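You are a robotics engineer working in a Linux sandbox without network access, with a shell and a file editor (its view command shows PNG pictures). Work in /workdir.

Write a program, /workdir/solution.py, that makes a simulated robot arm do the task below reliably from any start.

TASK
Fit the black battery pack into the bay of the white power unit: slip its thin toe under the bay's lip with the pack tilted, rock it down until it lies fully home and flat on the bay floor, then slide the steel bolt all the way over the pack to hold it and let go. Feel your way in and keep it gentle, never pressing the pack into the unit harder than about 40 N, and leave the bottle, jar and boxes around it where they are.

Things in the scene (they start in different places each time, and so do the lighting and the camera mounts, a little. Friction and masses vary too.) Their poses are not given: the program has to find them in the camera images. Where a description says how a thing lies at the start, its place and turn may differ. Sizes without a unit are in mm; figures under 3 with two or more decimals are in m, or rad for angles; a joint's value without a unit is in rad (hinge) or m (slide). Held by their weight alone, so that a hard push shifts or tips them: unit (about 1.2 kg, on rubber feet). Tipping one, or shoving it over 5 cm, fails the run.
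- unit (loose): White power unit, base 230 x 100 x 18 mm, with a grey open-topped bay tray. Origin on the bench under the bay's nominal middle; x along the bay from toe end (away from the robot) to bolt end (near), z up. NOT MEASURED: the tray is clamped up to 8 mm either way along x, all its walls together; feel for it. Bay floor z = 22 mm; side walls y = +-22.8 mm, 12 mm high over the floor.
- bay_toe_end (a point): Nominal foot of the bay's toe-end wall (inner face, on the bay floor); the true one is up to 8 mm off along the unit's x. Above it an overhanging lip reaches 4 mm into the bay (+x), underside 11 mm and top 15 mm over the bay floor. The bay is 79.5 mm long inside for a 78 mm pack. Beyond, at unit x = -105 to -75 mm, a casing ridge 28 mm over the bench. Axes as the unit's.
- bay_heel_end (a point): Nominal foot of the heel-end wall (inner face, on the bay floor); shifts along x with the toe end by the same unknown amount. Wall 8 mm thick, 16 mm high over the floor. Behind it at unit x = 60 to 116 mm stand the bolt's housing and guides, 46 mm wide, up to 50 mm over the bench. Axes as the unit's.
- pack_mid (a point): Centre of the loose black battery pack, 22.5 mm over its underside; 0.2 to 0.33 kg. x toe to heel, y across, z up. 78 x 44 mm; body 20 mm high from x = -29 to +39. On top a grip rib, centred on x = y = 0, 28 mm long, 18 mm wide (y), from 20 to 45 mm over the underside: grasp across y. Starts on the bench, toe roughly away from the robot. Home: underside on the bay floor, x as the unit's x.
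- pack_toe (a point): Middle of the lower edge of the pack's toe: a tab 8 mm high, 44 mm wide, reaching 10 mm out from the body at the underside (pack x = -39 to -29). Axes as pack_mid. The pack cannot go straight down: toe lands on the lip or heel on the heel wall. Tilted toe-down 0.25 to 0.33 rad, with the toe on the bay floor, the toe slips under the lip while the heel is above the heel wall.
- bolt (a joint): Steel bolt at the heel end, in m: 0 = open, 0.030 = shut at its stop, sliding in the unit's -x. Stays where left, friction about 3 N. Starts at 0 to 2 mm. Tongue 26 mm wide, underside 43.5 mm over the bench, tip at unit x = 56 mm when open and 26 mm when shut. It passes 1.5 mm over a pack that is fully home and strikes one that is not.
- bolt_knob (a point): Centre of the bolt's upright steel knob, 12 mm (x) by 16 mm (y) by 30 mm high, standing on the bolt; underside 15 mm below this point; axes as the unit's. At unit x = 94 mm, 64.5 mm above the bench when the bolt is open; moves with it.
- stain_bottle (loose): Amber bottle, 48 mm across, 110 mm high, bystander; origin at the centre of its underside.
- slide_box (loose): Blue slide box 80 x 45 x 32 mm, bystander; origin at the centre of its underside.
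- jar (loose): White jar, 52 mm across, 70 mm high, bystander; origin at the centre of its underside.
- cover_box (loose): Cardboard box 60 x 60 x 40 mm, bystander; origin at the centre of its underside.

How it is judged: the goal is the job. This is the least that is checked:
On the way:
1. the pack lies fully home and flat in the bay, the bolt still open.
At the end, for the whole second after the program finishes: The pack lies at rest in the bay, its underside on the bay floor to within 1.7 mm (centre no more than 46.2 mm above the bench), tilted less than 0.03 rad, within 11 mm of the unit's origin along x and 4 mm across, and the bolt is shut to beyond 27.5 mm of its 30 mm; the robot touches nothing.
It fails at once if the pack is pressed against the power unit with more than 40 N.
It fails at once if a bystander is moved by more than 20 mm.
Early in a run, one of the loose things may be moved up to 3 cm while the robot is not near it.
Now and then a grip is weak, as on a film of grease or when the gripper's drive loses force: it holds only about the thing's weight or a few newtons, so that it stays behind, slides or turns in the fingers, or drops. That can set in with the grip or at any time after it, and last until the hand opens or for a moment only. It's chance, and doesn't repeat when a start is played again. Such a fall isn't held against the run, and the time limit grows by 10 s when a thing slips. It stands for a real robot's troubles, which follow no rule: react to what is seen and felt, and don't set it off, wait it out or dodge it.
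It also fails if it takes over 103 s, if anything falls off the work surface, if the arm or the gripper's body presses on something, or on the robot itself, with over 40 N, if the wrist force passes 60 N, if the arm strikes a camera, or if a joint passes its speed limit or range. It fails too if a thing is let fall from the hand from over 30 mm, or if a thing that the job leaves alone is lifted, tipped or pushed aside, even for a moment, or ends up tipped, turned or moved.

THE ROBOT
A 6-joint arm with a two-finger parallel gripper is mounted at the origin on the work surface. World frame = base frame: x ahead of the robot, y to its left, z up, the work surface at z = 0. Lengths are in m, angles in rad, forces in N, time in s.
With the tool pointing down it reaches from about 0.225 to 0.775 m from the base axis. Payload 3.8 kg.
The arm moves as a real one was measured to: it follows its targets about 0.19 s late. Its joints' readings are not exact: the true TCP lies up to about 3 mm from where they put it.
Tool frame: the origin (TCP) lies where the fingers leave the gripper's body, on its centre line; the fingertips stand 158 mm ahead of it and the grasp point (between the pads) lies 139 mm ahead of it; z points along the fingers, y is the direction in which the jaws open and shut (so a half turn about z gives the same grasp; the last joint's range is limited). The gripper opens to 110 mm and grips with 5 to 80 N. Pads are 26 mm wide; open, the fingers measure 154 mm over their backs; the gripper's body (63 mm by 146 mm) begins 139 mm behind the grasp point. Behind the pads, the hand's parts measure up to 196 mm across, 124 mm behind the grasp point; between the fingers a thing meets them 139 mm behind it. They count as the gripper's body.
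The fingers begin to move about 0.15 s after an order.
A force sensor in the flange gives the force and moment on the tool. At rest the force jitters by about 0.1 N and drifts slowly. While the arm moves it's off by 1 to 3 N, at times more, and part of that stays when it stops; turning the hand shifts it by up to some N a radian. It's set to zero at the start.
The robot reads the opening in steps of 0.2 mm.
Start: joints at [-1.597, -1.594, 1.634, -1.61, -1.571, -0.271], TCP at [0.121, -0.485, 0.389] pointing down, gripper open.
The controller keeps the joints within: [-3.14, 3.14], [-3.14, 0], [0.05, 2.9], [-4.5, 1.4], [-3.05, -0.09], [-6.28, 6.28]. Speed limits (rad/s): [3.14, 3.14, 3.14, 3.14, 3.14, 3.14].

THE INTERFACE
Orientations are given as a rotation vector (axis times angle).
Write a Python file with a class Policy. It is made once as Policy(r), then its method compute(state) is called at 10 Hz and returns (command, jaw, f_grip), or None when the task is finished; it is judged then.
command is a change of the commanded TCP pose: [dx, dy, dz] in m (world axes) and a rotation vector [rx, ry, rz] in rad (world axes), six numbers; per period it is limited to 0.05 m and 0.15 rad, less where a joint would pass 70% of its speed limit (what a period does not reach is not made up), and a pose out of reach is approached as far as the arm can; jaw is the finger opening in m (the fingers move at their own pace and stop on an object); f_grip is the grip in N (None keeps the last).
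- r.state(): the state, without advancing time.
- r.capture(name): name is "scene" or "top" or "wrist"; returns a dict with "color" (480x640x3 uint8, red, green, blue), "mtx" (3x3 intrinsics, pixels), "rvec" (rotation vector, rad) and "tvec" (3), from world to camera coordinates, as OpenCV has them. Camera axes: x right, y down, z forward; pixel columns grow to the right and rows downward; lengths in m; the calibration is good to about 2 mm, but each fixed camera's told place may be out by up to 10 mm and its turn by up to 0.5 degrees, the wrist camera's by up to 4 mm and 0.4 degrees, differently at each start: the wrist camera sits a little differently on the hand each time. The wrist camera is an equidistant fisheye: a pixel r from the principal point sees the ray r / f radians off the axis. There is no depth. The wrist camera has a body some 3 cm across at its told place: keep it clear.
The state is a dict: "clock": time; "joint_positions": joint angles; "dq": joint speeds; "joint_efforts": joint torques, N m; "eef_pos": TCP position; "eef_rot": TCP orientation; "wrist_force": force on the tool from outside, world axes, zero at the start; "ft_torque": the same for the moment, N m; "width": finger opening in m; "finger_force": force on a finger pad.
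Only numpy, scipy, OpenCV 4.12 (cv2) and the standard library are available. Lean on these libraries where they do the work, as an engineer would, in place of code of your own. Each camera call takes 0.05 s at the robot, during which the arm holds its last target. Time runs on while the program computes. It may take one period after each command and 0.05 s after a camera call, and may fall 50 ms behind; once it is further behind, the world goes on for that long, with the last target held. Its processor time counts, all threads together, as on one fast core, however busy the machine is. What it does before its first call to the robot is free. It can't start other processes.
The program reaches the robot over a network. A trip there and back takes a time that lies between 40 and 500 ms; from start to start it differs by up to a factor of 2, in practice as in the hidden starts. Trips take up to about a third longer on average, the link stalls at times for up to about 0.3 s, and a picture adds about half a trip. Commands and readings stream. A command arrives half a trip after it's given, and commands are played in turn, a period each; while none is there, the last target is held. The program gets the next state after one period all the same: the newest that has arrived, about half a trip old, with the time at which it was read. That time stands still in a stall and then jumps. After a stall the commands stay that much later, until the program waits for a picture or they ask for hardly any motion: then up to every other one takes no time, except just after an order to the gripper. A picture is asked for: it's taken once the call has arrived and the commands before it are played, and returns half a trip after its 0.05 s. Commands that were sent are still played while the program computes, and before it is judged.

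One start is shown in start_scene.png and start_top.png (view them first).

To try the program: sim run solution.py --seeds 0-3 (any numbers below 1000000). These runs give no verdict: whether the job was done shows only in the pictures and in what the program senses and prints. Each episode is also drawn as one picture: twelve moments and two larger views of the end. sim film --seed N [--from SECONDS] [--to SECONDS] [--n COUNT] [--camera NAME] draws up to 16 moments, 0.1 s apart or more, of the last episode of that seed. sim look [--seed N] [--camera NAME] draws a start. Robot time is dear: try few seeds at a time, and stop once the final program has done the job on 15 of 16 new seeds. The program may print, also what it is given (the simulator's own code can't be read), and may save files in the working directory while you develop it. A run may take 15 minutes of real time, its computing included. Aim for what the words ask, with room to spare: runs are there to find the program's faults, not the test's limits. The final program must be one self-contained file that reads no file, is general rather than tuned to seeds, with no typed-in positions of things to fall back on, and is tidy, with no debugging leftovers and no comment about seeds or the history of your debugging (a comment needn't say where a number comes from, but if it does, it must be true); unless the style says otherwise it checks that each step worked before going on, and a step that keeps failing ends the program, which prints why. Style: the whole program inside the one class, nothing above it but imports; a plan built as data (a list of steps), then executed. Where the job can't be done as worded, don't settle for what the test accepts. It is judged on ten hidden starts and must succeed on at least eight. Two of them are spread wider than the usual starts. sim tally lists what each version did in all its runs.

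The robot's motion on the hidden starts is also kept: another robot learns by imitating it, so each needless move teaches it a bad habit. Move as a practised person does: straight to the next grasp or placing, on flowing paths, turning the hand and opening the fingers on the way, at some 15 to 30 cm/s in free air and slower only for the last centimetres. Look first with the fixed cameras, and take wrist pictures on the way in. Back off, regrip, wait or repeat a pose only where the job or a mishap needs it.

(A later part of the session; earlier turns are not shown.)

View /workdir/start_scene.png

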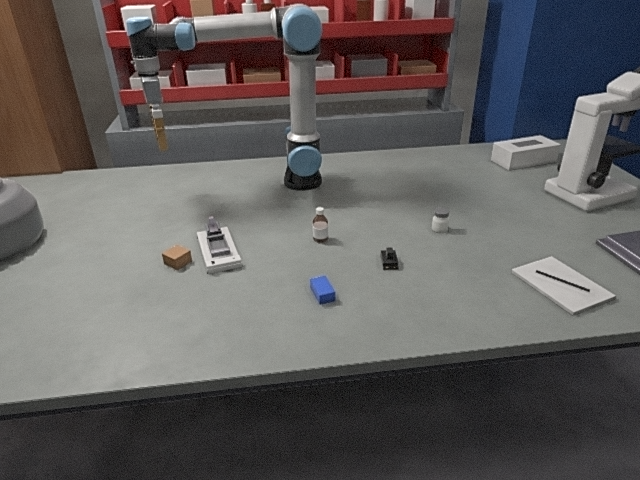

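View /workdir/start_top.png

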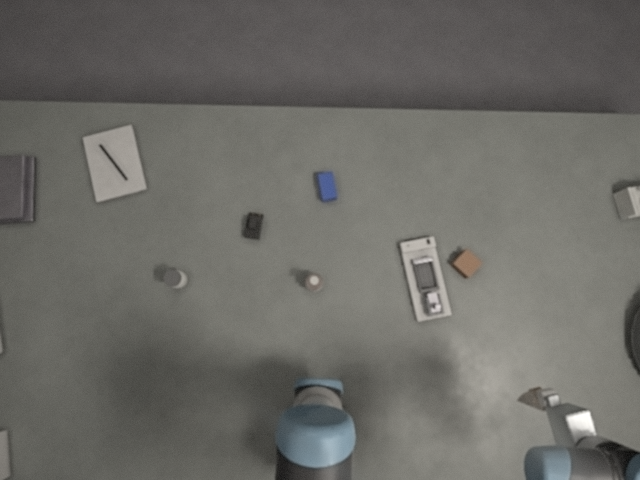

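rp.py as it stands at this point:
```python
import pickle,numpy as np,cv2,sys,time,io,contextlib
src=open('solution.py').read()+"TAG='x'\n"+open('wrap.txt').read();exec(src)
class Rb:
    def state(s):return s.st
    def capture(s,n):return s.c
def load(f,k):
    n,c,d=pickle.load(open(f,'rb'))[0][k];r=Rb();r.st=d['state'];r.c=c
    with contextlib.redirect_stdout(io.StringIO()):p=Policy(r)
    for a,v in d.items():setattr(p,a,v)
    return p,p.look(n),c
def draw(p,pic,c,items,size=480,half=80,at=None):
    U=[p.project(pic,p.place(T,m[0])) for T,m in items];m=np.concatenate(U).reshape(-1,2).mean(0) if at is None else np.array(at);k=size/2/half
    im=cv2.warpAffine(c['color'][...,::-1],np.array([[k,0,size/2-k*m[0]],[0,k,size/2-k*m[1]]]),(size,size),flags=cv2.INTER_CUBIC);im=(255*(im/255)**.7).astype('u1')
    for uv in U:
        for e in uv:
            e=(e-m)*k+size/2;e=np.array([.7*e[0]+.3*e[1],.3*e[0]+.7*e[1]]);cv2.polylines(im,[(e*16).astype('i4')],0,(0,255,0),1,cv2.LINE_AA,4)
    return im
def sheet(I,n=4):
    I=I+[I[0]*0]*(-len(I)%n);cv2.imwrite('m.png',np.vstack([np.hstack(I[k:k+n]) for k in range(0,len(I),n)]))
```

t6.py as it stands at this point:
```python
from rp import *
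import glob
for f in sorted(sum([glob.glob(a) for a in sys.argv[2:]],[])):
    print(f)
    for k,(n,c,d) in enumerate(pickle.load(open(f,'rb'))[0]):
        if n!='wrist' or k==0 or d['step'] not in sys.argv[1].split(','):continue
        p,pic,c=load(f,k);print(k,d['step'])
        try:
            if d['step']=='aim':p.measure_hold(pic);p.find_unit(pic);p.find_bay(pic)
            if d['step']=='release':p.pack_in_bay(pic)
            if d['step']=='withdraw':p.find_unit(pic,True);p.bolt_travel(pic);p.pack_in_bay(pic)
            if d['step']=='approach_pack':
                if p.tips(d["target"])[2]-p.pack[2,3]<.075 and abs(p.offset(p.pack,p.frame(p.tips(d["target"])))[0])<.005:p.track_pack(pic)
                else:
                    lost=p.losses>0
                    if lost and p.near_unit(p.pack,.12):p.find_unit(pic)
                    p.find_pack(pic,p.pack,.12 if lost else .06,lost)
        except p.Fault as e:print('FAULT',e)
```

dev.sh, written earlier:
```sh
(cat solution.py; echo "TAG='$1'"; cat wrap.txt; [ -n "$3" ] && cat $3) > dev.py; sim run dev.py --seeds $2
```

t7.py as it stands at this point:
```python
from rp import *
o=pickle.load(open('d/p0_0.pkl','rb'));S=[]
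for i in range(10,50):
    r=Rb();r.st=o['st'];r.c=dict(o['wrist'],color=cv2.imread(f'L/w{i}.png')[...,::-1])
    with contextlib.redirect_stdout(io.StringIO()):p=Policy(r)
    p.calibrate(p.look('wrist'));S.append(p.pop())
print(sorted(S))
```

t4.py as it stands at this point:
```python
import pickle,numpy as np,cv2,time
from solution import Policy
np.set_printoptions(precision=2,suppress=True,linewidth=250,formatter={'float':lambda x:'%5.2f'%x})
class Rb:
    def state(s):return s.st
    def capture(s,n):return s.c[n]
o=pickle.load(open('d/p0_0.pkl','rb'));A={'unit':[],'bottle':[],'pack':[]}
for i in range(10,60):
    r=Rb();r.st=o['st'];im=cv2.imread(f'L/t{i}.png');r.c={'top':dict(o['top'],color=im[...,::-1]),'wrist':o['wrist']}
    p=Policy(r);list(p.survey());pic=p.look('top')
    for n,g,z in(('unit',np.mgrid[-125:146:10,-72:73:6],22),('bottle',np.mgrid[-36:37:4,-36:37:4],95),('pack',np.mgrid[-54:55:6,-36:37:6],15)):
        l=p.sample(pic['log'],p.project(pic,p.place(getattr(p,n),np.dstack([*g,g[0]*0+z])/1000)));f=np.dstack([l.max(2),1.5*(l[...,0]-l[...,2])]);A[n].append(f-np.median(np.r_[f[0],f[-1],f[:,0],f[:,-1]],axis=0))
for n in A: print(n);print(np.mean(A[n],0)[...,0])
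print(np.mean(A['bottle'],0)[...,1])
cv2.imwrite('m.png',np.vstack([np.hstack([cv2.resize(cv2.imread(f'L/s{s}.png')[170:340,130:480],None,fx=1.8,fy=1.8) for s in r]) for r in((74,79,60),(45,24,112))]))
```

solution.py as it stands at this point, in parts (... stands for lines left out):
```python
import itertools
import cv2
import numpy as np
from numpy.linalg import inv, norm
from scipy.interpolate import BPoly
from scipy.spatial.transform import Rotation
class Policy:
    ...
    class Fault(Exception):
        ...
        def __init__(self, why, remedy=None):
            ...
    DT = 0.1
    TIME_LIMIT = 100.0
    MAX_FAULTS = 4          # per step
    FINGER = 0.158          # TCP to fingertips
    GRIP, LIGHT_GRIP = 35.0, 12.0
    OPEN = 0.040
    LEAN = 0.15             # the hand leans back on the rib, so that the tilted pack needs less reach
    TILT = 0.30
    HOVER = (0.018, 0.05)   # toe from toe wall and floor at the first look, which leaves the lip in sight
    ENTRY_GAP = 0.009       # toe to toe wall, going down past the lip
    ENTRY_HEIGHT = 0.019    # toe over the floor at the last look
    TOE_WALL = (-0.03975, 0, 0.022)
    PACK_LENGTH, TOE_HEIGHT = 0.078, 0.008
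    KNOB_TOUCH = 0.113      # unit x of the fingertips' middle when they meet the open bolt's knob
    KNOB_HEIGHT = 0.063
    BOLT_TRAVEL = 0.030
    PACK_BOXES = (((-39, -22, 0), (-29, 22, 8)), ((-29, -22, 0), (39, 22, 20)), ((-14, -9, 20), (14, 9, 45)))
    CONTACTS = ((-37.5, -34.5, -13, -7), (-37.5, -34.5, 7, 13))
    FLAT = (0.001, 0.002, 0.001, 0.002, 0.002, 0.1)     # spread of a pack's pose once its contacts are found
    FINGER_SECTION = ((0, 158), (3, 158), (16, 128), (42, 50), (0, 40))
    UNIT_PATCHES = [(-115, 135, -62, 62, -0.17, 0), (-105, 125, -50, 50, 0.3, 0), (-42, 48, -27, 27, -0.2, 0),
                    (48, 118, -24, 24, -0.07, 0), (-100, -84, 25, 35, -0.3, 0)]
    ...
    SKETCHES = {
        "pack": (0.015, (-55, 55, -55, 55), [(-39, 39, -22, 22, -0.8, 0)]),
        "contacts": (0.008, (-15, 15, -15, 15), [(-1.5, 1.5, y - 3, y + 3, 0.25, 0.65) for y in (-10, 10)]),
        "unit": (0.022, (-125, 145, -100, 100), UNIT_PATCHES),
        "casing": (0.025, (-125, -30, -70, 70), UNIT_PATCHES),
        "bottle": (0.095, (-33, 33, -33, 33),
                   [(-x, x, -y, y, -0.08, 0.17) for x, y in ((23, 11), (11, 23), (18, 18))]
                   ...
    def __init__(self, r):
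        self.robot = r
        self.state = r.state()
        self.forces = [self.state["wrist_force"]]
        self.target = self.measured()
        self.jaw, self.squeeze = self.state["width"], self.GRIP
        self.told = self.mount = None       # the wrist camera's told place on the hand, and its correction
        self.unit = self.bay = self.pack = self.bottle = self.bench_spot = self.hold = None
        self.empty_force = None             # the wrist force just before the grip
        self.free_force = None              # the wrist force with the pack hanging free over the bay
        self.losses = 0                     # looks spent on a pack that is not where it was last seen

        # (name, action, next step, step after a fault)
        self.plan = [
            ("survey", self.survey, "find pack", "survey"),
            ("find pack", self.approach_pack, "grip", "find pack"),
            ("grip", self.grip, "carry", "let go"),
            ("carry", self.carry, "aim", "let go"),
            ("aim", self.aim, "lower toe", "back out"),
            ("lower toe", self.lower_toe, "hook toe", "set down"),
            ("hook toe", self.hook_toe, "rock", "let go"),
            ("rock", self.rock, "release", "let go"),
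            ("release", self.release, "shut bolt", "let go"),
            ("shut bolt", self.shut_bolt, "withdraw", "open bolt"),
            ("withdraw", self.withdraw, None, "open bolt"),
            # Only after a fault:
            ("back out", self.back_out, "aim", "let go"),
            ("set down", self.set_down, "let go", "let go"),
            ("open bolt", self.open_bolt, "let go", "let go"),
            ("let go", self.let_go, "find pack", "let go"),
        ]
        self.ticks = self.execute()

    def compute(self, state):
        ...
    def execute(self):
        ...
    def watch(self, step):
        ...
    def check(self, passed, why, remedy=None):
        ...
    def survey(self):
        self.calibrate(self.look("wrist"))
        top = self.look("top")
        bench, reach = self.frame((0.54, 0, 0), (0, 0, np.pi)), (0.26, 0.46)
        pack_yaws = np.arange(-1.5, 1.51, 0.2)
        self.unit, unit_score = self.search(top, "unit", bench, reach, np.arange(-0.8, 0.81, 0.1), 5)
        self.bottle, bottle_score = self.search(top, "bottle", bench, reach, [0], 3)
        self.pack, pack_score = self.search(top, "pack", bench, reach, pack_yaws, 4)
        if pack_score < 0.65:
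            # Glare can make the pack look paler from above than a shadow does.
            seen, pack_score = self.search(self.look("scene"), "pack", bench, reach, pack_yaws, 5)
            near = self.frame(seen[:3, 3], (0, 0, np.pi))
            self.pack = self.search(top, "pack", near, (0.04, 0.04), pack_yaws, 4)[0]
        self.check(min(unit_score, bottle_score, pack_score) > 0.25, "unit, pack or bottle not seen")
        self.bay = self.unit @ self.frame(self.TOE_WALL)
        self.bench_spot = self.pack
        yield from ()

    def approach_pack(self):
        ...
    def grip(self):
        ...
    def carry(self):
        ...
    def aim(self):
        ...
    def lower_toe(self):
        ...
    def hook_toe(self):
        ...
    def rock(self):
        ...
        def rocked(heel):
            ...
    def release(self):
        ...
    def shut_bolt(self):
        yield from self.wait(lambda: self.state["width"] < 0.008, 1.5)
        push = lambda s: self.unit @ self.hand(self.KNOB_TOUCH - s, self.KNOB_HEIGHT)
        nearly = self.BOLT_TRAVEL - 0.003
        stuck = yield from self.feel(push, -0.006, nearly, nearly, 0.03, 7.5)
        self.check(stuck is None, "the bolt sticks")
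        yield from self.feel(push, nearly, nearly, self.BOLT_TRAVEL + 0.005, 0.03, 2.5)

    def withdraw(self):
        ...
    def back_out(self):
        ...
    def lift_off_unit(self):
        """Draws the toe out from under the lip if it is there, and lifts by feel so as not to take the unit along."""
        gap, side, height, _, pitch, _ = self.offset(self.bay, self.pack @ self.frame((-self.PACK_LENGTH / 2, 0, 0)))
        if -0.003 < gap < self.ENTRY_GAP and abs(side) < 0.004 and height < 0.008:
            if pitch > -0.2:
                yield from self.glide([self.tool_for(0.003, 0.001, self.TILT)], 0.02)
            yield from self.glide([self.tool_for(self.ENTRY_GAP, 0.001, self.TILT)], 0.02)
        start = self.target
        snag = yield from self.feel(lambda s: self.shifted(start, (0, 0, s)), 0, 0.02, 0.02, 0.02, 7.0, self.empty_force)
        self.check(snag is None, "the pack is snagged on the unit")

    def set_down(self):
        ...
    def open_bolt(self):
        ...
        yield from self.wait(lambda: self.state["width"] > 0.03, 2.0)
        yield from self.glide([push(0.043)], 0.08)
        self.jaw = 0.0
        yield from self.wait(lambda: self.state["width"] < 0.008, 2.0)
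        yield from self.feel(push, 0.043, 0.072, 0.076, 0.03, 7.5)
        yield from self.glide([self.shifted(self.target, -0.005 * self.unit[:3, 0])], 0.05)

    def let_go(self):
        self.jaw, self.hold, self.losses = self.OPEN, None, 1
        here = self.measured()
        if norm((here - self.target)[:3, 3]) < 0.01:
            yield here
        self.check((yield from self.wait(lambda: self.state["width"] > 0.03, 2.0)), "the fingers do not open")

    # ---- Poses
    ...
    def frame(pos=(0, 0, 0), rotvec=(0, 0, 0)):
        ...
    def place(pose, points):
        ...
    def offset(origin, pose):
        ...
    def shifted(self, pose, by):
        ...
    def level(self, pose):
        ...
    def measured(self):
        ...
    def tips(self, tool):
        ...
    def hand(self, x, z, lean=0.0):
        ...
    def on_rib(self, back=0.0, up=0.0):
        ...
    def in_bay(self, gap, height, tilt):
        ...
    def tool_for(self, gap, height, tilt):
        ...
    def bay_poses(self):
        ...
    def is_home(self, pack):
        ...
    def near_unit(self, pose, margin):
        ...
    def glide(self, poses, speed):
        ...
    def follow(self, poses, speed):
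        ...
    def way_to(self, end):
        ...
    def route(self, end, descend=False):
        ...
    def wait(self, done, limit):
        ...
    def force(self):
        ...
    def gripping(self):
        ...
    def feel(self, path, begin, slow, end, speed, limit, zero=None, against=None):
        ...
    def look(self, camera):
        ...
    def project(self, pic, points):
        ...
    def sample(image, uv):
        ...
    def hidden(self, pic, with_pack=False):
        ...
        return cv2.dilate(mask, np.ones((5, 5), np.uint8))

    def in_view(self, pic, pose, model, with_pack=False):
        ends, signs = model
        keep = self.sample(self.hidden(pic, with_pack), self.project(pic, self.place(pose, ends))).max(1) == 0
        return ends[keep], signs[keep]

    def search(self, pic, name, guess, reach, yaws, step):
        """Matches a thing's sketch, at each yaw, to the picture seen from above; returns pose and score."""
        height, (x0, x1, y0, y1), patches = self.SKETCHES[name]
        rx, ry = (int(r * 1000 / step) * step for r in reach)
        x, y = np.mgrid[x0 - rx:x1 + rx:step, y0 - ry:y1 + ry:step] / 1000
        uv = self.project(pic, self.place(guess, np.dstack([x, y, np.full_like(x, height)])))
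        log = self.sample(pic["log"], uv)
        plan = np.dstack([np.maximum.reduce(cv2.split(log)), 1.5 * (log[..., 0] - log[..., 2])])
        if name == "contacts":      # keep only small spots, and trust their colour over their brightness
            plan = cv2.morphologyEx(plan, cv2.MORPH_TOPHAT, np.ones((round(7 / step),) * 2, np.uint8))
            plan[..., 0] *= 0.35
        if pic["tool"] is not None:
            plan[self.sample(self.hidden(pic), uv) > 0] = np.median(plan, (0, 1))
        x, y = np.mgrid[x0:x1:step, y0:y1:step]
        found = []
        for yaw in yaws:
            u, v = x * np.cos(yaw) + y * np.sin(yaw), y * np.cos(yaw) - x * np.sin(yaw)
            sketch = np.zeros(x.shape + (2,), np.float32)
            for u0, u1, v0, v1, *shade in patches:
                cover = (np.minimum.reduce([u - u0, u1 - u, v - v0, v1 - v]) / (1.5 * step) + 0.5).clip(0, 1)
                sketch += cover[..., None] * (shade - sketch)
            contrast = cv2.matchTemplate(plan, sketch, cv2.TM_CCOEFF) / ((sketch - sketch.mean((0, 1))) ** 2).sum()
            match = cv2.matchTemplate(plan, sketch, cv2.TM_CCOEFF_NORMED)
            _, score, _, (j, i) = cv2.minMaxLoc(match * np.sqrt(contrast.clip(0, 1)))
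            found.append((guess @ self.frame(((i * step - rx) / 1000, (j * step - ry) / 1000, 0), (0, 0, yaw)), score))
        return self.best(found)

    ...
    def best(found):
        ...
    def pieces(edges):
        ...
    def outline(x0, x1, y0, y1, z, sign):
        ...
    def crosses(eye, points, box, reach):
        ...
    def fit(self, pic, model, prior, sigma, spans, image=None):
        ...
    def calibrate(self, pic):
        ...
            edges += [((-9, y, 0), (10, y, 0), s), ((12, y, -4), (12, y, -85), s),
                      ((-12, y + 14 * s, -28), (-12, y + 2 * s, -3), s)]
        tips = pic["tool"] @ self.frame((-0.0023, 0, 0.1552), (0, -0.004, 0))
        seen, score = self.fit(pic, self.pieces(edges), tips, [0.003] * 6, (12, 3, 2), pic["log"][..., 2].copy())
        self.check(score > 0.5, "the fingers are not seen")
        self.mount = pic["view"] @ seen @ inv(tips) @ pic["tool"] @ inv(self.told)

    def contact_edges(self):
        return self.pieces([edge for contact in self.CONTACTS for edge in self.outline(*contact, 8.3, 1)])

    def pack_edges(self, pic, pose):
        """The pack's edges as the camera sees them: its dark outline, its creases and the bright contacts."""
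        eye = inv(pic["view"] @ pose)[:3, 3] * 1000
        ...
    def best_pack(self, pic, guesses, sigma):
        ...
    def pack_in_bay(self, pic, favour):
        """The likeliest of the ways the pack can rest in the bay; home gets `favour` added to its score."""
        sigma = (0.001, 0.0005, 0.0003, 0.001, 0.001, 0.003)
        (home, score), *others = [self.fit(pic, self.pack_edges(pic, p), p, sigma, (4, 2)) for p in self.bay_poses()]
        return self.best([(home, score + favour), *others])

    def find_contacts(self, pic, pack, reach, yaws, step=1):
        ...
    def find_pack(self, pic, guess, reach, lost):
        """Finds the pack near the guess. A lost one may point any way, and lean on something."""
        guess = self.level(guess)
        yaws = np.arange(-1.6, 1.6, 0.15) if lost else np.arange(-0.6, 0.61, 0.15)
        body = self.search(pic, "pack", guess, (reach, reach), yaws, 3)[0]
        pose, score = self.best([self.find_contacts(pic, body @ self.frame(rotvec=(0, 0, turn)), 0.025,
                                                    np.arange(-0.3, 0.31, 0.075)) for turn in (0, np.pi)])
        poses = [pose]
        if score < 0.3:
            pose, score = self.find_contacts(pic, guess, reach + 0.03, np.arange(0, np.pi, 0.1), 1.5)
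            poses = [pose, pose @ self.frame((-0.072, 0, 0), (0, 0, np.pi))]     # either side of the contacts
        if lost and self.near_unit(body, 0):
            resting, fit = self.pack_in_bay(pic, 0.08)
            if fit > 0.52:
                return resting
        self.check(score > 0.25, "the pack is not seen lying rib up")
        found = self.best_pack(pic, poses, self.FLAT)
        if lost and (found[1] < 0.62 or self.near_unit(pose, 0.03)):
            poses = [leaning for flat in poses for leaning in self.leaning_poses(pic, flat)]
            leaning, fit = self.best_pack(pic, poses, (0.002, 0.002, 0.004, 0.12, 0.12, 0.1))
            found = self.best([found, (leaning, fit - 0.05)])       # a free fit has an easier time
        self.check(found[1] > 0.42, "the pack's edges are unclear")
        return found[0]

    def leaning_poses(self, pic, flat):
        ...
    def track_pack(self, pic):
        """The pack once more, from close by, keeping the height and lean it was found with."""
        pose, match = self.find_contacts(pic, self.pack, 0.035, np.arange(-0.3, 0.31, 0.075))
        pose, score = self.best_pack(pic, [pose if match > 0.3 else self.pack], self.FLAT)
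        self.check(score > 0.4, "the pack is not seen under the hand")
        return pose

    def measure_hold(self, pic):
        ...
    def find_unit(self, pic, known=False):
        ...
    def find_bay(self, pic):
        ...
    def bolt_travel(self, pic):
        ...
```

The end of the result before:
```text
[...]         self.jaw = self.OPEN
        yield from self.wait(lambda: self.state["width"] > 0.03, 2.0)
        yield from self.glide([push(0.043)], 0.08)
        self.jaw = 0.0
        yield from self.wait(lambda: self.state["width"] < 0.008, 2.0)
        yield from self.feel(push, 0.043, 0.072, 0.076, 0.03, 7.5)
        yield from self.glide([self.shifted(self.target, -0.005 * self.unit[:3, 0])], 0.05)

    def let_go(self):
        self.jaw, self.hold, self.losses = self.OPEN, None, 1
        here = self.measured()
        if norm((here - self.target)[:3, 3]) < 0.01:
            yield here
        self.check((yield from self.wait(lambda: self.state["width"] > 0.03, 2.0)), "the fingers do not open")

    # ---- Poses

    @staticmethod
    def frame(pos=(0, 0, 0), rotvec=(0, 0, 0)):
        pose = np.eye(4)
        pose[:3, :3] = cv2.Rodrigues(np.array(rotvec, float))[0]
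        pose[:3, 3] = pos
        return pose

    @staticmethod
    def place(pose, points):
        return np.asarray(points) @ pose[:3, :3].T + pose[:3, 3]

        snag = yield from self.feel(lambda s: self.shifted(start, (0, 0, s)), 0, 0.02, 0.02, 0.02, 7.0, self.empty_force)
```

```bash
cd /workdir; python3 - <<'E'
s=open('solution.py').read()
def rep(a,b):
    global s
    assert s.count(a)==1,(a,s.count(a))
    s=s.replace(a,b)
rep("        if score < 0.3:\n","        if score < self.CONTACTS_SEEN:\n")
rep('score > 0.25, "the pack is not seen lying','score > self.CONTACTS_SEEN, "the pack is not seen lying')
rep("match > 0.3","match > self.CONTACTS_SEEN")
rep("    FLAT = ","    CONTACTS_SEEN = 0.22    # least match score\n    FLAT = ")
rep('''        start = self.target
        snag = yield from self.feel(lambda s: self.shifted(start, (0, 0, s)), 0,''','''        start = self.target
        up = lambda s: self.shifted(start, (0, 0, s))
        snag = yield from self.feel(up, 0,''')
rep('''        here = self.measured()
        if norm((here - self.target)[:3, 3]) < 0.01:
            yield here
''','''        here = self.measured()
        if norm(self.state["wrist_force"] - self.empty_force) > 6 and norm((here - self.target)[:3, 3]) < 0.045:
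            yield here      # stop pressing
''')
rep("self.empty_force = None             #","self.empty_force = np.zeros(3)      #")
rep("    def let_go(self):\n",'    def let_go(self):\n        """Opens the hand where it is; the pack then has to be looked for."""\n')
rep("        yield from ()\n","        yield from ()       # a step without motion\n")
open('solution.py','w').write(s)
E
awk 'length>120' solution.py; sim run solution.py --seeds 1000-1007
```

```text
seed 1000: ran (26.62 s, 0.33 s of it while the program computed)
  peaks (forces smoothed over 0.04 s; joint_speed as a share of its limit): {'wrist_N': 8.79, 'joint_speed': 0.23}
  printed:
    Done: the pack is home and the bolt is shut.
seed 1001: ran (10.45 s, 2.33 s of it while the program computed)
  peaks (forces smoothed over 0.04 s; joint_speed as a share of its limit): {'wrist_N': 1.78, 'joint_speed': 0.24}
  printed:
    4.3 s, find pack: the pack is not seen lying rib up
    5.2 s, find pack: the pack is not seen lying rib up
    6.7 s, find pack: the pack is not seen lying rib up
    8.3 s, find pack: the pack is not seen lying rib up
    Giving up: 'find pack' keeps failing (the pack is not seen lying rib up).
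seed 1002: ran (25.97 s, 0.42 s of it while the program computed)
  peaks (forces smoothed over 0.04 s; joint_speed as a share of its limit): {'wrist_N': 9.52, 'joint_speed': 0.3}
  printed:
    Done: the pack is home and the bolt is shut.
seed 1003: ran (25.82 s, 0.37 s of it while the program computed)
  peaks (forces smoothed over 0.04 s; joint_speed as a share of its limit): {'wrist_N': 16.5, 'joint_speed': 0.3}
  printed:
    Done: the pack is home and the bolt is shut.
seed 1004: ran (26.31 s, 0.35 s of it while the program computed)
  peaks (forces smoothed over 0.04 s; joint_speed as a share of its limit): {'wrist_N': 16.71, 'joint_speed': 0.27}
  printed:
    Done: the pack is home and the bolt is shut.
seed 1005: ran (23.81 s, 0.35 s of it while the program computed)
  peaks (forces smoothed over 0.04 s; joint_speed as a share of its limit): {'wrist_N': 18.17, 'joint_speed': 0.18}
  printed:
    Done: the pack is home and the bolt is shut.
seed 1006: ran (26.19 s, 0.43 s of it while the program computed)
  peaks (forces smoothed over 0.04 s; joint_speed as a share of its limit): {'wrist_N': 17.74, 'joint_speed': 0.26}
  printed:
    Done: the pack is home and the bolt is shut.
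seed 1007: ran (26.42 s, 0.31 s of it while the program computed)
  peaks (forces smoothed over 0.04 s; joint_speed as a share of its limit): {'wrist_N': 9.23, 'joint_speed': 0.29}
  printed:
    Done: the pack is home and the bolt is shut.
seed 1000 drawn, picture: /workdir/pics/film_41_1000.png
seed 1001 drawn, picture: /workdir/pics/film_41_1001.png
seed 1002 drawn, picture: /workdir/pics/film_41_1002.png
seed 1003 drawn, picture: /workdir/pics/film_41_1003.png
seed 1004 drawn, picture: /workdir/pics/film_41_1004.png
seed 1005 drawn, picture: /workdir/pics/film_41_1005.png
seed 1006 drawn, picture: /workdir/pics/film_41_1006.png
seed 1007 drawn, picture: /workdir/pics/film_41_1007.png
8 run
```

```bash
cd /workdir; bash dev.sh n 1001; python3 - <<'E'
import pickle,glob,cv2,numpy as np
P=pickle.load(open(glob.glob('d/n_*')[0],'rb'))[0];print([p[0] for p in P]);I=[p[1]['color'][...,::-1] for p in P[1:5]]
cv2.imwrite('m.png',np.vstack([np.hstack(I[:2]),np.hstack(I[2:])]));print(P[-1][2]['pack'][:3,3])
E
```

View /workdir/m.png

```text
seed 1001: ran (19.95 s, 2.3 s of it while the program computed)
  peaks (forces smoothed over 0.04 s; joint_speed as a share of its limit): {'wrist_N': 5.1, 'joint_speed': 0.24}
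  printed:
    /workdir/d/n_22018776.pkl
    4.2   shares pack:0.29 cont:0.06 cont:0.10 cont:0.12
    4.2 s, find pack: the pack is not seen lying rib up
    5.1 unit [-8.08  5.64  1.74  0.18 -0.35 18.35] casi:0.78 0.98
    5.1 tray -5.5 0.67 0.69 0.68 0.23 0.35 0.38 0.39 0.23 0.24
    5.1 inbay 0.43 0.33 0.34 0.24 0.38
    5.1   shares 
    5.1 s, find pack: the pack is not seen lying rib up
    6.5 unit [ 0.18  0.02 -0.14  0.04  0.03  0.3 ] casi:0.80 0.98
    6.5 tray -5.4 0.62 0.64 0.64 0.22 0.42 0.44 0.45 0.16 0.22
    6.5 inbay 0.41 0.34 0.34 0.27 0.40
    6.5   shares 
    6.5 s, find pack: the pack is not seen lying rib up
    8.2 unit [ 0.27  0.05  0.13 -0.08  0.16  0.1 ] casi:0.80 0.98
    8.2 tray -5.4 0.61 0.63 0.64 0.36 0.41 0.42 0.43 0.33 0.23
    8.2 inbay 0.46 0.36 0.36 0.28 0.40
    8.2 pack [-63.97   6.06  23.85   0.2   -0.19 119.13] 
    8.2 home? [-0.33 -0.19  0.12  0.05 -0.04  0.38] 
    11.1 inbay 0.38 0.32 0.21 0.24 0.29
    11.1 home? [-0.54 -0.28 -0.32  0.14 -0.    0.31] 
    12.7 shut_bolt felt None
    17.5 shut_bolt felt None
    18.6 unit [-5.29 -0.18 -0.77  0.57 -0.71  0.22] 0.91
    18.6 travel 30.12 0.99
    Done: the pack is home and the bolt is shut.
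seed 1001 drawn, picture: /workdir/pics/film_42_1001.png
1 run
['wrist', 'top', 'scene', 'wrist', 'wrist', 'wrist', 'wrist', 'wrist', 'wrist']
[0.54443855 0.04749597 0.02340533]
```

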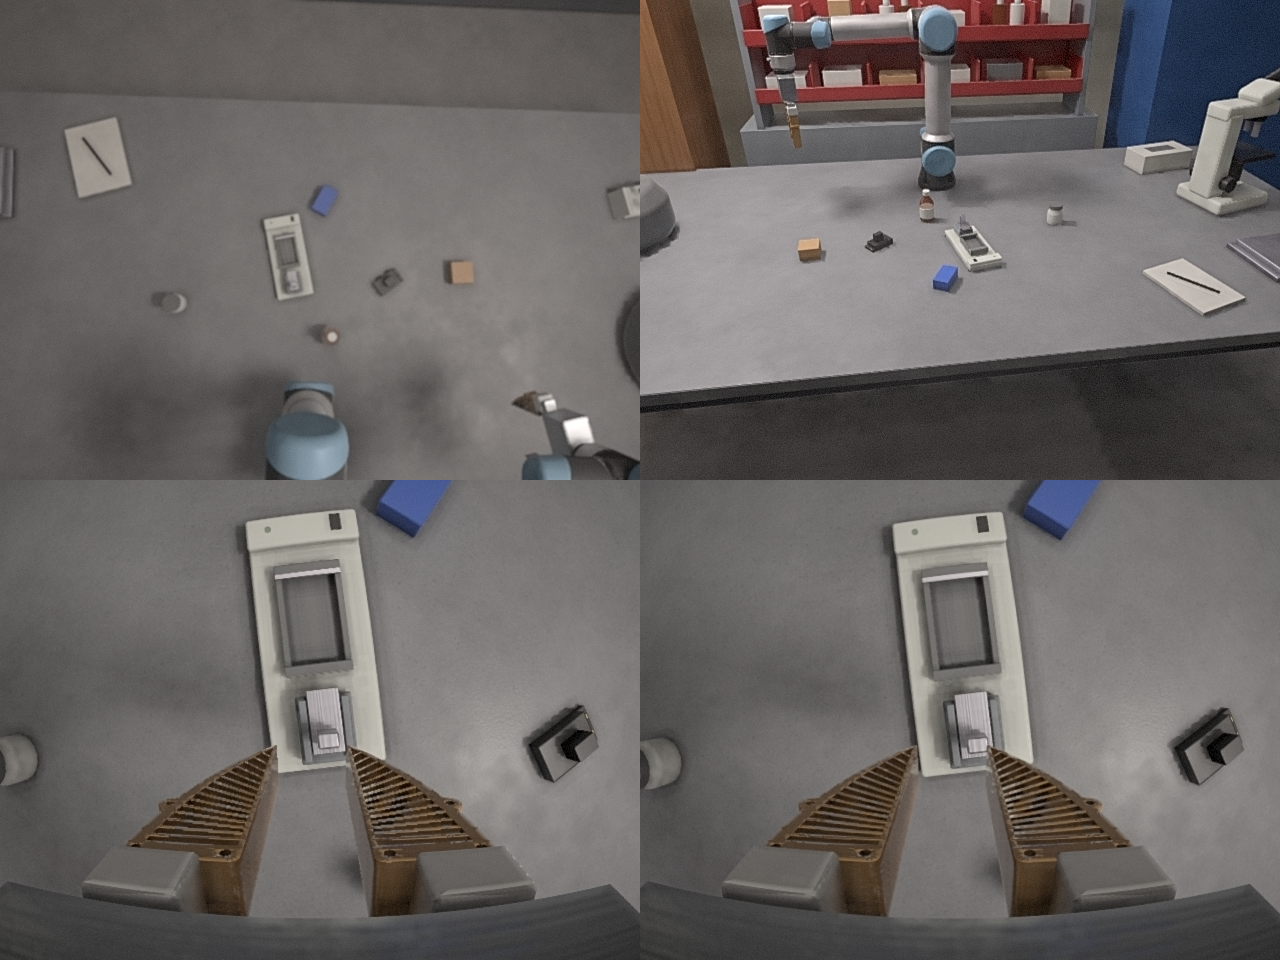

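```bash
cd /workdir; cat > t8.py <<'E'
from rp import *
import glob
for f in sorted(glob.glob('d/[cjkmn]*')+glob.glob('d/iC*')):
    for k,(n,c,d) in enumerate(pickle.load(open(f,'rb'))[0]):
        if n!='wrist' or k<2:continue
        p,pic,c=load(f,k)
        if not(d['step']=='release' or (d['step']=='approach_pack' and d['losses']>1 and p.near_unit(p.pack,.12) and p.tips(d['target'])[2]>.12)):continue
        if d['step']!='release':_P.find_unit(p,pic);_P.find_bay(p,pic) if f[2] in 'n' or f[2:4] in('jA','jB','jF') else 0
        T,s=_P.pack_in_bay(p,pic,.08)
        g=lambda T,P:np.median(p.sample(pic['grey'],p.project(pic,p.place(T,np.array(P)[None]/1000))))
        body=g(T,[(x,y,20) for x in range(-24,36,4) for y in(-16,-12,12,16)]);base=g(p.unit,[(x,y,18) for x in range(-30,50,5) for y in(-43,43)])
        wall=g(p.bay,[(x,y,12) for x in range(10,75,5) for y in(-25.3,25.3)])
        rib=_P.fit(p,pic,p.pieces(p.outline(-14,14,-9,9,45,0)),T,[1e-4]*6,(1.5,))[1]
        print(f[2:13],d['step'][:7],'%.2f body/base %.2f body/wall %.2f rib %.2f'%(s,np.exp(body-base),np.exp(body-wall),rib))
E
python3 t8.py
```

```text
Traceback (most recent call last):
  File "/workdir/t8.py", line 9, in <module>
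    T,s=_P.pack_in_bay(p,pic,.08)
        ^^
NameError: name '_P' is not defined
```

```bash
cd /workdir; sed -i 's/^import glob/import glob;from rp import _P/' t8.py; python3 t8.py
```

```text
c_21048092. release 0.69 body/base 0.37 body/wall 0.75 rib 0.66
c_21048092. approac 0.72 body/base 0.40 body/wall 0.74 rib 0.75
c_21048092. release 0.68 body/base 0.37 body/wall 0.74 rib 0.71
c_21048396. release 0.73 body/base 0.45 body/wall 0.84 rib 0.54
c_21048425. release 0.78 body/base 0.33 body/wall 0.61 rib 0.63
iC_21245001 approac 0.71 body/base 0.38 body/wall 0.67 rib 0.78
iC_21245001 release 0.70 body/base 0.37 body/wall 0.69 rib 0.70
jA_21324460 release 0.70 body/base 0.37 body/wall 0.77 rib 0.62
jB_21361005 approac 0.32 body/base 0.74 body/wall 1.43 rib 0.32
jB_21361005 release 0.59 body/base 0.36 body/wall 0.68 rib 0.33
jB_21361022 approac 0.39 body/base 0.37 body/wall 0.70 rib 0.17
jB_21361022 release 0.70 body/base 0.38 body/wall 0.69 rib 0.31
jE_21402761 release 0.67 body/base 0.27 body/wall 0.56 rib 0.45
jF_21455848 approac 0.43 body/base 0.32 body/wall 0.81 rib 0.33
jF_21455848 release 0.64 body/base 0.36 body/wall 0.80 rib 0.62
kG_21586135 approac 0.67 body/base 0.42 body/wall 0.72 rib 0.64
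kG_21586135 release 0.63 body/base 0.42 body/wall 0.75 rib 0.48
kG_21586148 approac 0.59 body/base 0.35 body/wall 0.69 rib 0.70
kG_21586148 release 0.55 body/base 0.34 body/wall 0.67 rib 0.45
kH_21653374 release 0.57 body/base 0.42 body/wall 0.73 rib 0.35
kH_21653374 approac 0.60 body/base 0.41 body/wall 0.72 rib 0.56
kH_21653374 release 0.58 body/base 0.42 body/wall 0.73 rib 0.36
m_21800095. release 0.68 body/base 0.27 body/wall 0.63 rib 0.67
m_21800117. release 0.67 body/base 0.39 body/wall 0.70 rib 0.38
m_21800214. release 0.63 body/base 0.38 body/wall 0.75 rib 0.43
m_21828443. release 0.75 body/base 0.36 body/wall 0.59 rib 0.44
m_21832801. release 0.68 body/base 0.35 body/wall 0.63 rib 0.47
n_22018776. approac 0.51 body/base 0.61 body/wall 0.91 rib 0.11
n_22018776. approac 0.49 body/base 0.61 body/wall 0.91 rib 0.11
n_22018776. approac 0.54 body/base 0.61 body/wall 0.92 rib 0.11
n_22018776. release 0.46 body/base 0.58 body/wall 0.88 rib 0.03
```

```bash
cd /workdir; python3 - <<'E'
s=open('solution.py').read()
def rep(a,b):
    global s
    assert s.count(a)==1,(a,s.count(a))
    s=s.replace(a,b)
a=s.index("        pack_yaws = ");b=s.index("        self.check(min(unit_score")
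s=s[:a]+'''        self.unit, unit_score = self.search(top, "unit", bench, reach, np.arange(-0.8, 0.81, 0.1), 5)
        self.bottle, bottle_score = self.search(top, "bottle", bench, reach, [0], 3)
        self.pack, pack_score = self.spot_pack(top, bench, reach)
'''+s[b:]
rep('''    def contact_edges(self):''','''    def spot_pack(self, top, bench, reach):
        """The pack from above. Glare can make it paler than a shadow, so the scene camera settles a weak match."""
        taken = list(self.place(self.unit, [(x, 0, 0) for x in (-0.07, -0.02, 0.04, 0.09)]))
        candidates = []
        for _ in range(3):
            pose, score = self.search(top, "pack", bench, reach, np.arange(-1.5, 1.51, 0.2), 4, taken)
            if score > 0.65:
                return pose, score
            candidates.append((pose, score))
            taken.append(pose[:3, 3])
        scene = self.look("scene")
        return self.best([(pose, (score + self.search(scene, "pack", pose, (0.04, 0.04), (-0.4, 0, 0.4), 4)[1]) / 2)
                          for pose, score in candidates])

    def contact_edges(self):''')
rep('''yaws, step):
        """Matches a thing's sketch, at each yaw, to the picture seen from above; returns pose and score."""''','''yaws, step, taken=()):
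        """Matches a thing's sketch, at each yaw, to the picture seen from above; returns pose and score.

        It looks `reach` around the guess, in steps of `step` mm, but not close to the `taken` points.
        """''')
rep('''        x, y = np.mgrid[x0:x1:step, y0:y1:step]
''','''        x, y = np.mgrid[-rx:rx + 1:step, -ry:ry + 1:step] / 1000
        free = np.ones(x.shape, np.float32)
        for point in taken:
            u, v, _ = self.place(inv(guess), point)
            free[np.hypot(x - u, y - v) < 0.06] = 0
        x, y = np.mgrid[x0:x1:step, y0:y1:step]
''')
rep("cv2.minMaxLoc(match * np.sqrt","cv2.minMaxLoc(free * match * np.sqrt")
rep('''        """The likeliest of the ways the pack can rest in the bay; home gets `favour` added to its score."""''','''        """The likeliest of the ways the pack can rest in the bay, `favour` added for home; score 0 if it is empty."""''')
rep('''        return self.best([(home, score + favour), *others])
''','''        pose, score = self.best([(home, score + favour), *others])

        # An empty bay has much the same outline; the pack differs by its rib and by being far darker than the base.
        rib = self.fit(pic, self.pieces(self.outline(-14, 14, -9, 9, 45, 0)), pose, [1e-4] * 6, (1.5,))[1]
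        along = np.arange(-0.024, 0.036, 0.004)
        shade = lambda origin, y, z: np.median(self.sample(pic["grey"], self.project(
            pic, self.place(origin, [[(x, side, z) for x in along] for side in (-y, y)]))))
        brightness = np.exp(shade(pose, 0.015, 0.020) - shade(self.unit, 0.043, 0.018))
        return pose, score if rib - brightness > -0.22 else 0.0
''')
rep("if lost and self.near_unit(body, 0):","if lost and self.near_unit(pose if score > self.CONTACTS_SEEN else body, 0):")
rep("self.BOLT_TRAVEL + 0.005, 0.03, 2.5)","self.BOLT_TRAVEL + 0.003, 0.03, 1.8)")
open('solution.py','w').write(s)
E
awk 'length>120' solution.py; python3 t8.py | awk '{print $1,$2,$3}' | tr '\n' ';'; python3 t6.py approach_pack 'd/m_*' 'd/k*' 'd/j*' 'd/c_*' 'd/iC*' 'd/n_*' > o.txt; grep -B3 FAULT o.txt | cut -c1-100
cat > t9.py <<'E'
import pickle,numpy as np,cv2,glob,time
from solution import Policy
np.set_printoptions(precision=3,suppress=True)
class Rb:
    def state(s):return s.st
    def capture(s,n):return s.c[n]
class P(Policy):
    def search(s,*a):
        o=super().search(*a)
        if a[1]=='pack':print(o[0][:2,3],round(o[1],2),end=' ')
        return o
pics=pickle.load(open(glob.glob('d/n_*')[0],'rb'))[0];r=Rb();r.st=pics[0][2]['state'];r.c={n:c for n,c,_ in pics[:3]};p=P(r);t=time.process_time();list(p.survey());print('->',p.pack[:2,3],time.process_time()-t)
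o=pickle.load(open('d/p0_0.pkl','rb'))
for s in (74,79,60,45,24,112):
    r.c=dict(o,top=dict(o['top'],color=cv2.imread(f'L/t{s}.png')[...,::-1]),scene=dict(o['scene'],color=cv2.imread(f'L/s{s}.png')[...,::-1]));p=P(r);list(p.survey());print('->',p.pack[:2,3])
E
python3 t9.py
```

```text
c_21048092. release 0.69;c_21048092. approac 0.72;c_21048092. release 0.68;c_21048396. release 0.73;c_21048425. release 0.78;iC_21245001 approac 0.71;iC_21245001 release 0.70;jA_21324460 release 0.70;jB_21361005 approac 0.00;jB_21361005 release 0.59;jB_21361022 approac 0.39;jB_21361022 release 0.70;jE_21402761 release 0.67;jF_21455848 approac 0.43;jF_21455848 release 0.64;kG_21586135 approac 0.67;kG_21586135 release 0.63;kG_21586148 approac 0.59;kG_21586148 release 0.55;kH_21653374 release 0.57;kH_21653374 approac 0.60;kH_21653374 release 0.58;m_21800095. release 0.68;m_21800117. release 0.67;m_21800214. release 0.63;m_21828443. release 0.75;m_21832801. release 0.68;n_22018776. approac 0.00;n_22018776. approac 0.00;n_22018776. approac 0.00;n_22018776. release 0.00;4.2 unit [-8.14  5.47  1.32  0.14 -0.39 18.74] casi:0.78 0.98
4.2 inbay 0.24 0.22 0.22 0.31 0.04
4.2   shares 
FAULT the pack is not seen lying rib up
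--
5.1 unit [-8.08  5.64  1.74  0.18 -0.35 18.35] casi:0.78 0.98
5.1 inbay 0.25 0.22 0.23 0.28 0.11
5.1   shares 
FAULT the pack is not seen lying rib up
--
6.5 unit [ 0.18  0.02 -0.14  0.04  0.03  0.3 ] casi:0.80 0.98
6.5 inbay 0.34 0.34 0.27 0.40 0.11
6.5   shares 
FAULT the pack is not seen lying rib up
--
8.2 unit [ 0.27  0.05  0.13 -0.08  0.16  0.1 ] casi:0.80 0.98
8.2 inbay 0.36 0.36 0.28 0.40 0.10
8.2   shares 
FAULT the pack is not seen lying rib up
[ 0.456 -0.224] 0.59 [ 0.316 -0.024] 0.31 [0.396 0.396] 0.3 [ 0.454 -0.221] 0.56 [ 0.321 -0.05 ] 0.52 [0.405 0.389] 0.4 -> [ 0.456 -0.224] 1.038688827
[ 0.38  -0.016] 0.45 [0.572 0.288] 0.42 [ 0.4  -0.46] 0.42 [0.369 0.034] 0.18 [0.624 0.302] 0.38 [ 0.426 -0.43 ] 0.13 -> [0.572 0.288]
[0.624 0.024] 0.6 [0.512 0.4  ] 0.4 [ 0.404 -0.372] 0.36 [0.666 0.024] 0.76 [0.527 0.387] 0.23 [ 0.407 -0.39 ] 0.04 -> [0.624 0.024]
[0.468 0.08 ] 0.64 [ 0.42  -0.404] 0.49 [ 0.572 -0.052] 0.23 [0.518 0.054] 0.49 [ 0.431 -0.438] 0.37 [ 0.545 -0.031] 0.19 -> [0.468 0.08 ]
[ 0.604 -0.188] 0.67 -> [ 0.604 -0.188]
[0.576 0.096] 0.67 -> [0.576 0.096]
[ 0.524 -0.216] 0.83 -> [ 0.524 -0.216]
```

```bash
cd /workdir; python3 - <<'E'
s=open('solution.py').read()
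a='''taken = list(self.place(self.unit, [(x, 0, 0) for x in (-0.07, -0.02, 0.04, 0.09)]))'''
assert a in s
s=s.replace(a,'''taken = [self.bottle[:3, 3], *self.place(self.unit, [(x, 0, 0) for x in (-0.07, -0.02, 0.04, 0.09)])]''')
open('solution.py','w').write(s)
E
python3 t9.py | grep -o -- '->.*'; sim run solution.py --seeds 1001,74 | grep -v drawn;  sim run solution.py --seeds 2000-2007 | grep -v printed
```

```text
-> [ 0.456 -0.224] 0.9615533839999999
-> [0.572 0.288]
-> [0.624 0.024]
-> [0.468 0.08 ]
-> [ 0.604 -0.188]
-> [0.576 0.096]
-> [ 0.524 -0.216]
seed 1001: ran (23.97 s, 0.77 s of it while the program computed)
  peaks (forces smoothed over 0.04 s; joint_speed as a share of its limit): {'wrist_N': 16.72, 'joint_speed': 0.23}
  printed:
    Done: the pack is home and the bolt is shut.
seed 74: ran (28.03 s, 0.65 s of it while the program computed)
  peaks (forces smoothed over 0.04 s; joint_speed as a share of its limit): {'wrist_N': 12.03, 'joint_speed': 0.33}
  printed:
    Done: the pack is home and the bolt is shut.
2 run
seed 2000: ran (28.03 s, 0.42 s of it while the program computed)
  peaks (forces smoothed over 0.04 s; joint_speed as a share of its limit): {'wrist_N': 15.04, 'joint_speed': 0.28}
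    Done: the pack is home and the bolt is shut.
seed 2001: ran (27.32 s, 0.39 s of it while the program computed)
  peaks (forces smoothed over 0.04 s; joint_speed as a share of its limit): {'wrist_N': 12.44, 'joint_speed': 0.3}
    Done: the pack is home and the bolt is shut.
seed 2002: ran (28.19 s, 0.36 s of it while the program computed)
  peaks (forces smoothed over 0.04 s; joint_speed as a share of its limit): {'wrist_N': 10.21, 'joint_speed': 0.28}
    Done: the pack is home and the bolt is shut.
seed 2003: ran (26.56 s, 0.37 s of it while the program computed)
  peaks (forces smoothed over 0.04 s; joint_speed as a share of its limit): {'wrist_N': 15.88, 'joint_speed': 0.29}
    Done: the pack is home and the bolt is shut.
seed 2004: ran (26.92 s, 0.42 s of it while the program computed)
  peaks (forces smoothed over 0.04 s; joint_speed as a share of its limit): {'wrist_N': 12.63, 'joint_speed': 0.27}
    Done: the pack is home and the bolt is shut.
seed 2005: ran (40.68 s, 0.44 s of it while the program computed)
  peaks (forces smoothed over 0.04 s; joint_speed as a share of its limit): {'wrist_N': 22.23, 'joint_speed': 0.25}
    9.2 s, aim: the pack is slipping in the fingers
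    Done: the pack is home and the bolt is shut.
seed 2006: ran (24.33 s, 0.57 s of it while the program computed)
  peaks (forces smoothed over 0.04 s; joint_speed as a share of its limit): {'wrist_N': 11.34, 'joint_speed': 0.29}
    Done: the pack is home and the bolt is shut.
seed 2007: ran (25.27 s, 0.34 s of it while the program computed)
  peaks (forces smoothed over 0.04 s; joint_speed as a share of its limit): {'wrist_N': 11.31, 'joint_speed': 0.34}
    Done: the pack is home and the bolt is shut.
seed 2000 drawn, picture: /workdir/pics/film_52_2000.png
seed 2001 drawn, picture: /workdir/pics/film_52_2001.png
seed 2002 drawn, picture: /workdir/pics/film_52_2002.png
seed 2003 drawn, picture: /workdir/pics/film_52_2003.png
seed 2004 drawn, picture: /workdir/pics/film_52_2004.png
seed 2005 drawn, picture: /workdir/pics/film_52_2005.png
seed 2006 drawn, picture: /workdir/pics/film_52_2006.png
seed 2007 drawn, picture: /workdir/pics/film_52_2007.png
8 run
```

```bash
cd /workdir; sim run solution.py --seeds 2008-2015 | grep -v -E 'printed|drawn'; python3 - <<'E'
import cv2,numpy as np,glob
I=[]
for s in range(2000,2016):
    im=cv2.imread(glob.glob(f'pics/film_*_{s}.png')[0])[675:,:600][30:290,200:400];im=cv2.resize(im,None,fx=1.25,fy=1.9*0+1.25,interpolation=cv2.INTER_CUBIC);cv2.putText(im,str(s),(3,18),0,.6,(0,255,255),2);I.append(im)
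cv2.imwrite('m.png',np.vstack([np.hstack(I[:8]),np.hstack(I[8:])]))
E
sim film --seed 2005 --from 6 --to 12 --n 12 --camera wrist; sim tally | tail -22
```

View /workdir/m.png

```text
seed 2008: ran (26.25 s, 0.5 s of it while the program computed)
  peaks (forces smoothed over 0.04 s; joint_speed as a share of its limit): {'wrist_N': 8.64, 'joint_speed': 0.17}
    Done: the pack is home and the bolt is shut.
seed 2009: ran (26.7 s, 0.55 s of it while the program computed)
  peaks (forces smoothed over 0.04 s; joint_speed as a share of its limit): {'wrist_N': 12.67, 'joint_speed': 0.23}
    Done: the pack is home and the bolt is shut.
seed 2010: ran (26.49 s, 0.34 s of it while the program computed)
  peaks (forces smoothed over 0.04 s; joint_speed as a share of its limit): {'wrist_N': 20.27, 'joint_speed': 0.42}
    Done: the pack is home and the bolt is shut.
seed 2011: ran (26.77 s, 0.24 s of it while the program computed)
  peaks (forces smoothed over 0.04 s; joint_speed as a share of its limit): {'wrist_N': 16.02, 'joint_speed': 0.22}
    Done: the pack is home and the bolt is shut.
seed 2012: ran (25.95 s, 0.41 s of it while the program computed)
  peaks (forces smoothed over 0.04 s; joint_speed as a share of its limit): {'wrist_N': 11.1, 'joint_speed': 0.26}
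    Done: the pack is home and the bolt is shut.
seed 2013: ran (26.27 s, 0.28 s of it while the program computed)
  peaks (forces smoothed over 0.04 s; joint_speed as a share of its limit): {'wrist_N': 21.56, 'joint_speed': 0.22}
    Done: the pack is home and the bolt is shut.
seed 2014: ran (26.62 s, 0.51 s of it while the program computed)
  peaks (forces smoothed over 0.04 s; joint_speed as a share of its limit): {'wrist_N': 11.72, 'joint_speed': 0.31}
    Done: the pack is home and the bolt is shut.
seed 2015: ran (27.45 s, 0.42 s of it while the program computed)
  peaks (forces smoothed over 0.04 s; joint_speed as a share of its limit): {'wrist_N': 15.55, 'joint_speed': 0.18}
    Done: the pack is home and the bolt is shut.
8 run
picture: /workdir/pics/part_1_2005.png
versions 1-7: 17 runs
version 8, dev_iC.py: 1 runs, on seeds 8; peak wrist force 9 N, highest fall 1 mm, largest shift of a thing to be left alone 0 mm
version 9, dev_iD.py: 1 runs, on seeds 9; peak wrist force 8 N, highest fall 42 mm, largest shift of a thing to be left alone 0 mm
version 10, dev_jA.py: 1 runs, on seeds 5; peak wrist force 19 N, highest fall 48 mm, largest shift of a thing to be left alone 0 mm
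version 11, dev_jB.py: 2 runs, on seeds 6-7; peak wrist force 13 N, highest fall 27 mm, largest shift of a thing to be left alone 0 mm
version 12, dev_jE.py: 1 runs, on seeds 10; peak wrist force 46 N, highest fall 12 mm, largest shift of a thing to be left alone 0 mm
version 13, dev_jF.py: 1 runs, on seeds 11; peak wrist force 20 N, highest fall 27 mm, largest shift of a thing to be left alone 0 mm
version 14, dev_kG.py: 2 runs, on seeds 12-13; peak wrist force 23 N, highest fall 0 mm, largest shift of a thing to be left alone 0 mm
version 15, dev_kH.py: 1 runs, on seeds 14; peak wrist force 23 N, highest fall 0 mm, largest shift of a thing to be left alone 0 mm
version 16, dev.py: 6 runs, on seeds 200-205; peak wrist force 20 N, highest fall 0 mm, largest shift of a thing to be left alone 0 mm
version 17, solution.py: 8 runs, on seeds 1000-1007; peak wrist force 18 N, highest fall 0 mm, largest shift of a thing to be left alone 0 mm
version 18, dev.py: 1 runs, on seeds 1001; peak wrist force 5 N, highest fall 0 mm, largest shift of a thing to be left alone 0 mm
version 19, solution.py as it stands: 18 runs, on seeds 74,1001,2000-2015; peak wrist force 22 N, highest fall 1 mm, largest shift of a thing to be left alone 0 mm
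```

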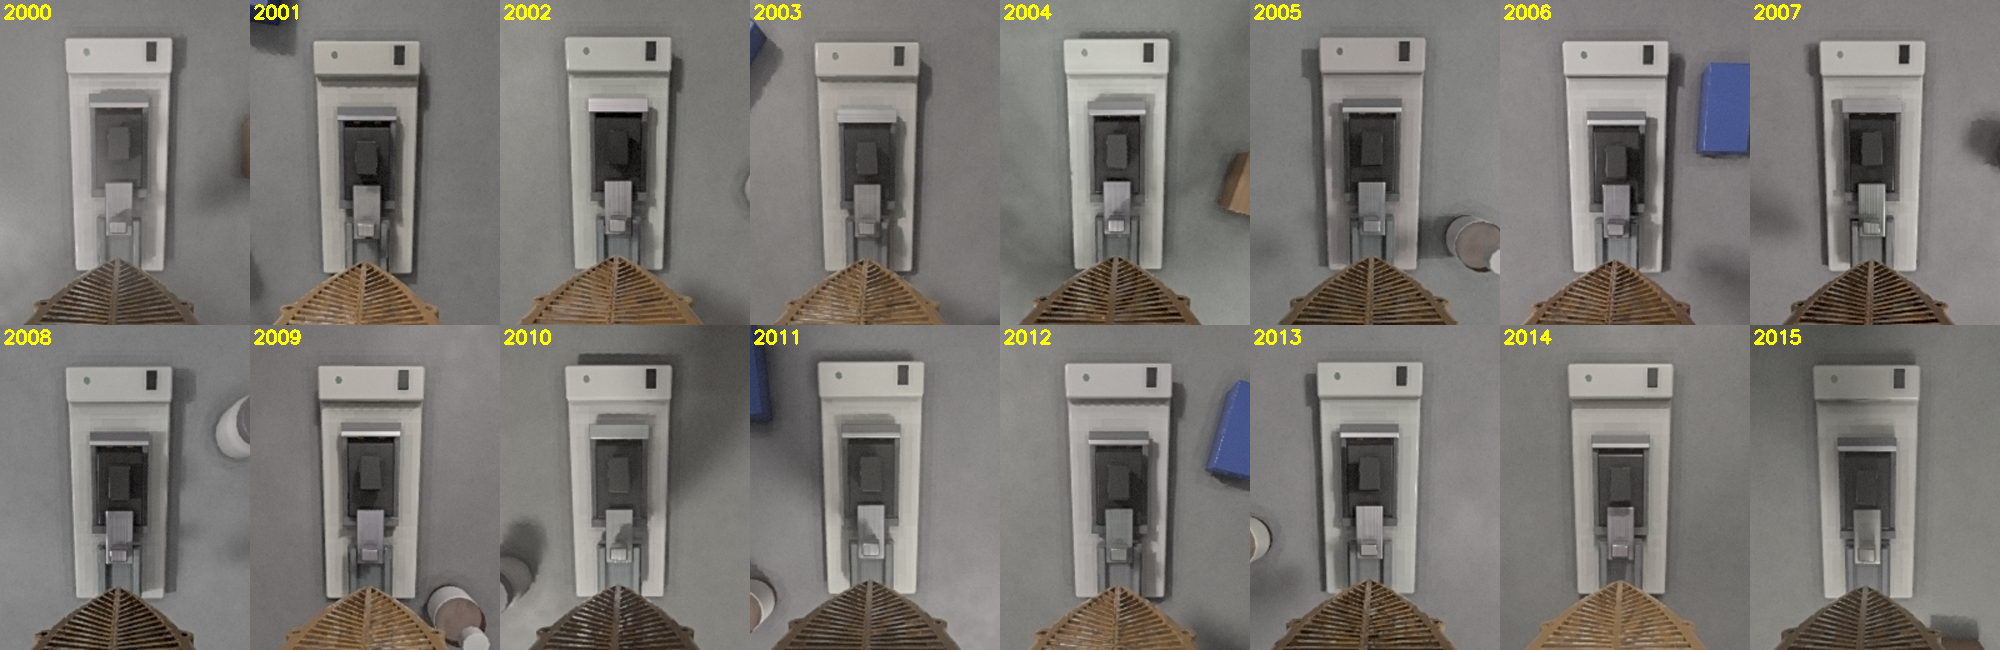

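View /workdir/pics/part_1_2005.png

```bash
cd /workdir; grep -n -i -E 'seed|dbg|pickle|open\(|note\(' solution.py; head -10 solution.py; wc -l solution.py
```

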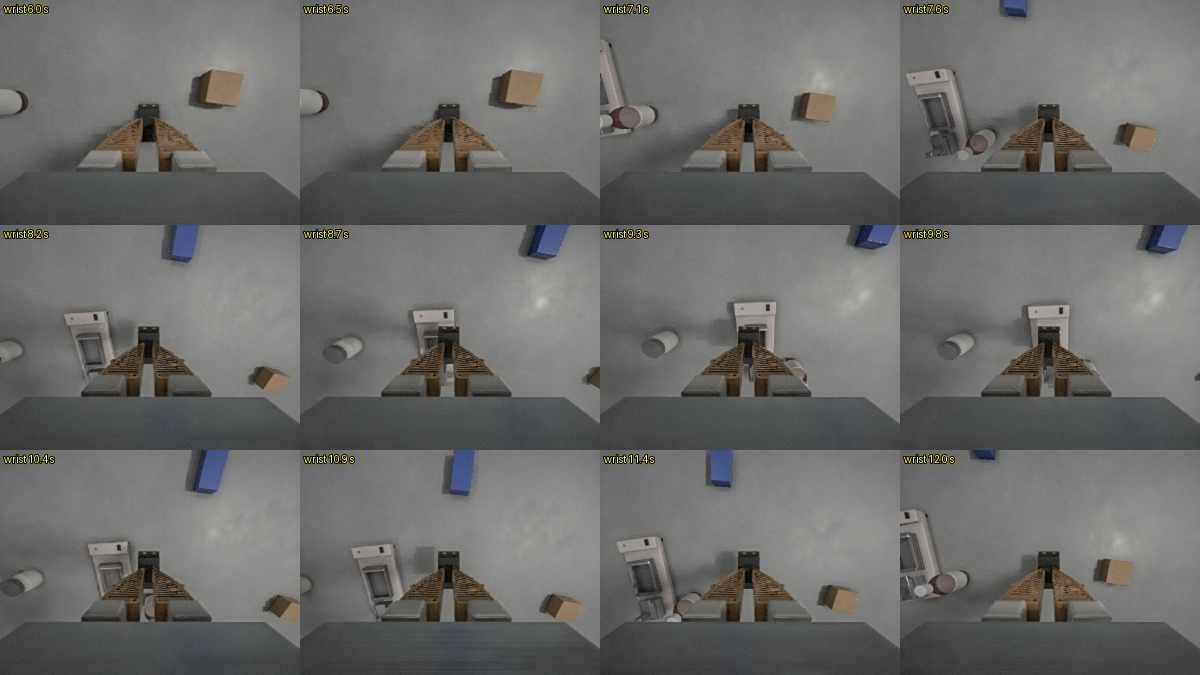

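```text
import itertools

import cv2
import numpy as np
from numpy.linalg import inv, norm
from scipy.interpolate import BPoly
from scipy.spatial.transform import Rotation


class Policy:
779 solution.py
```

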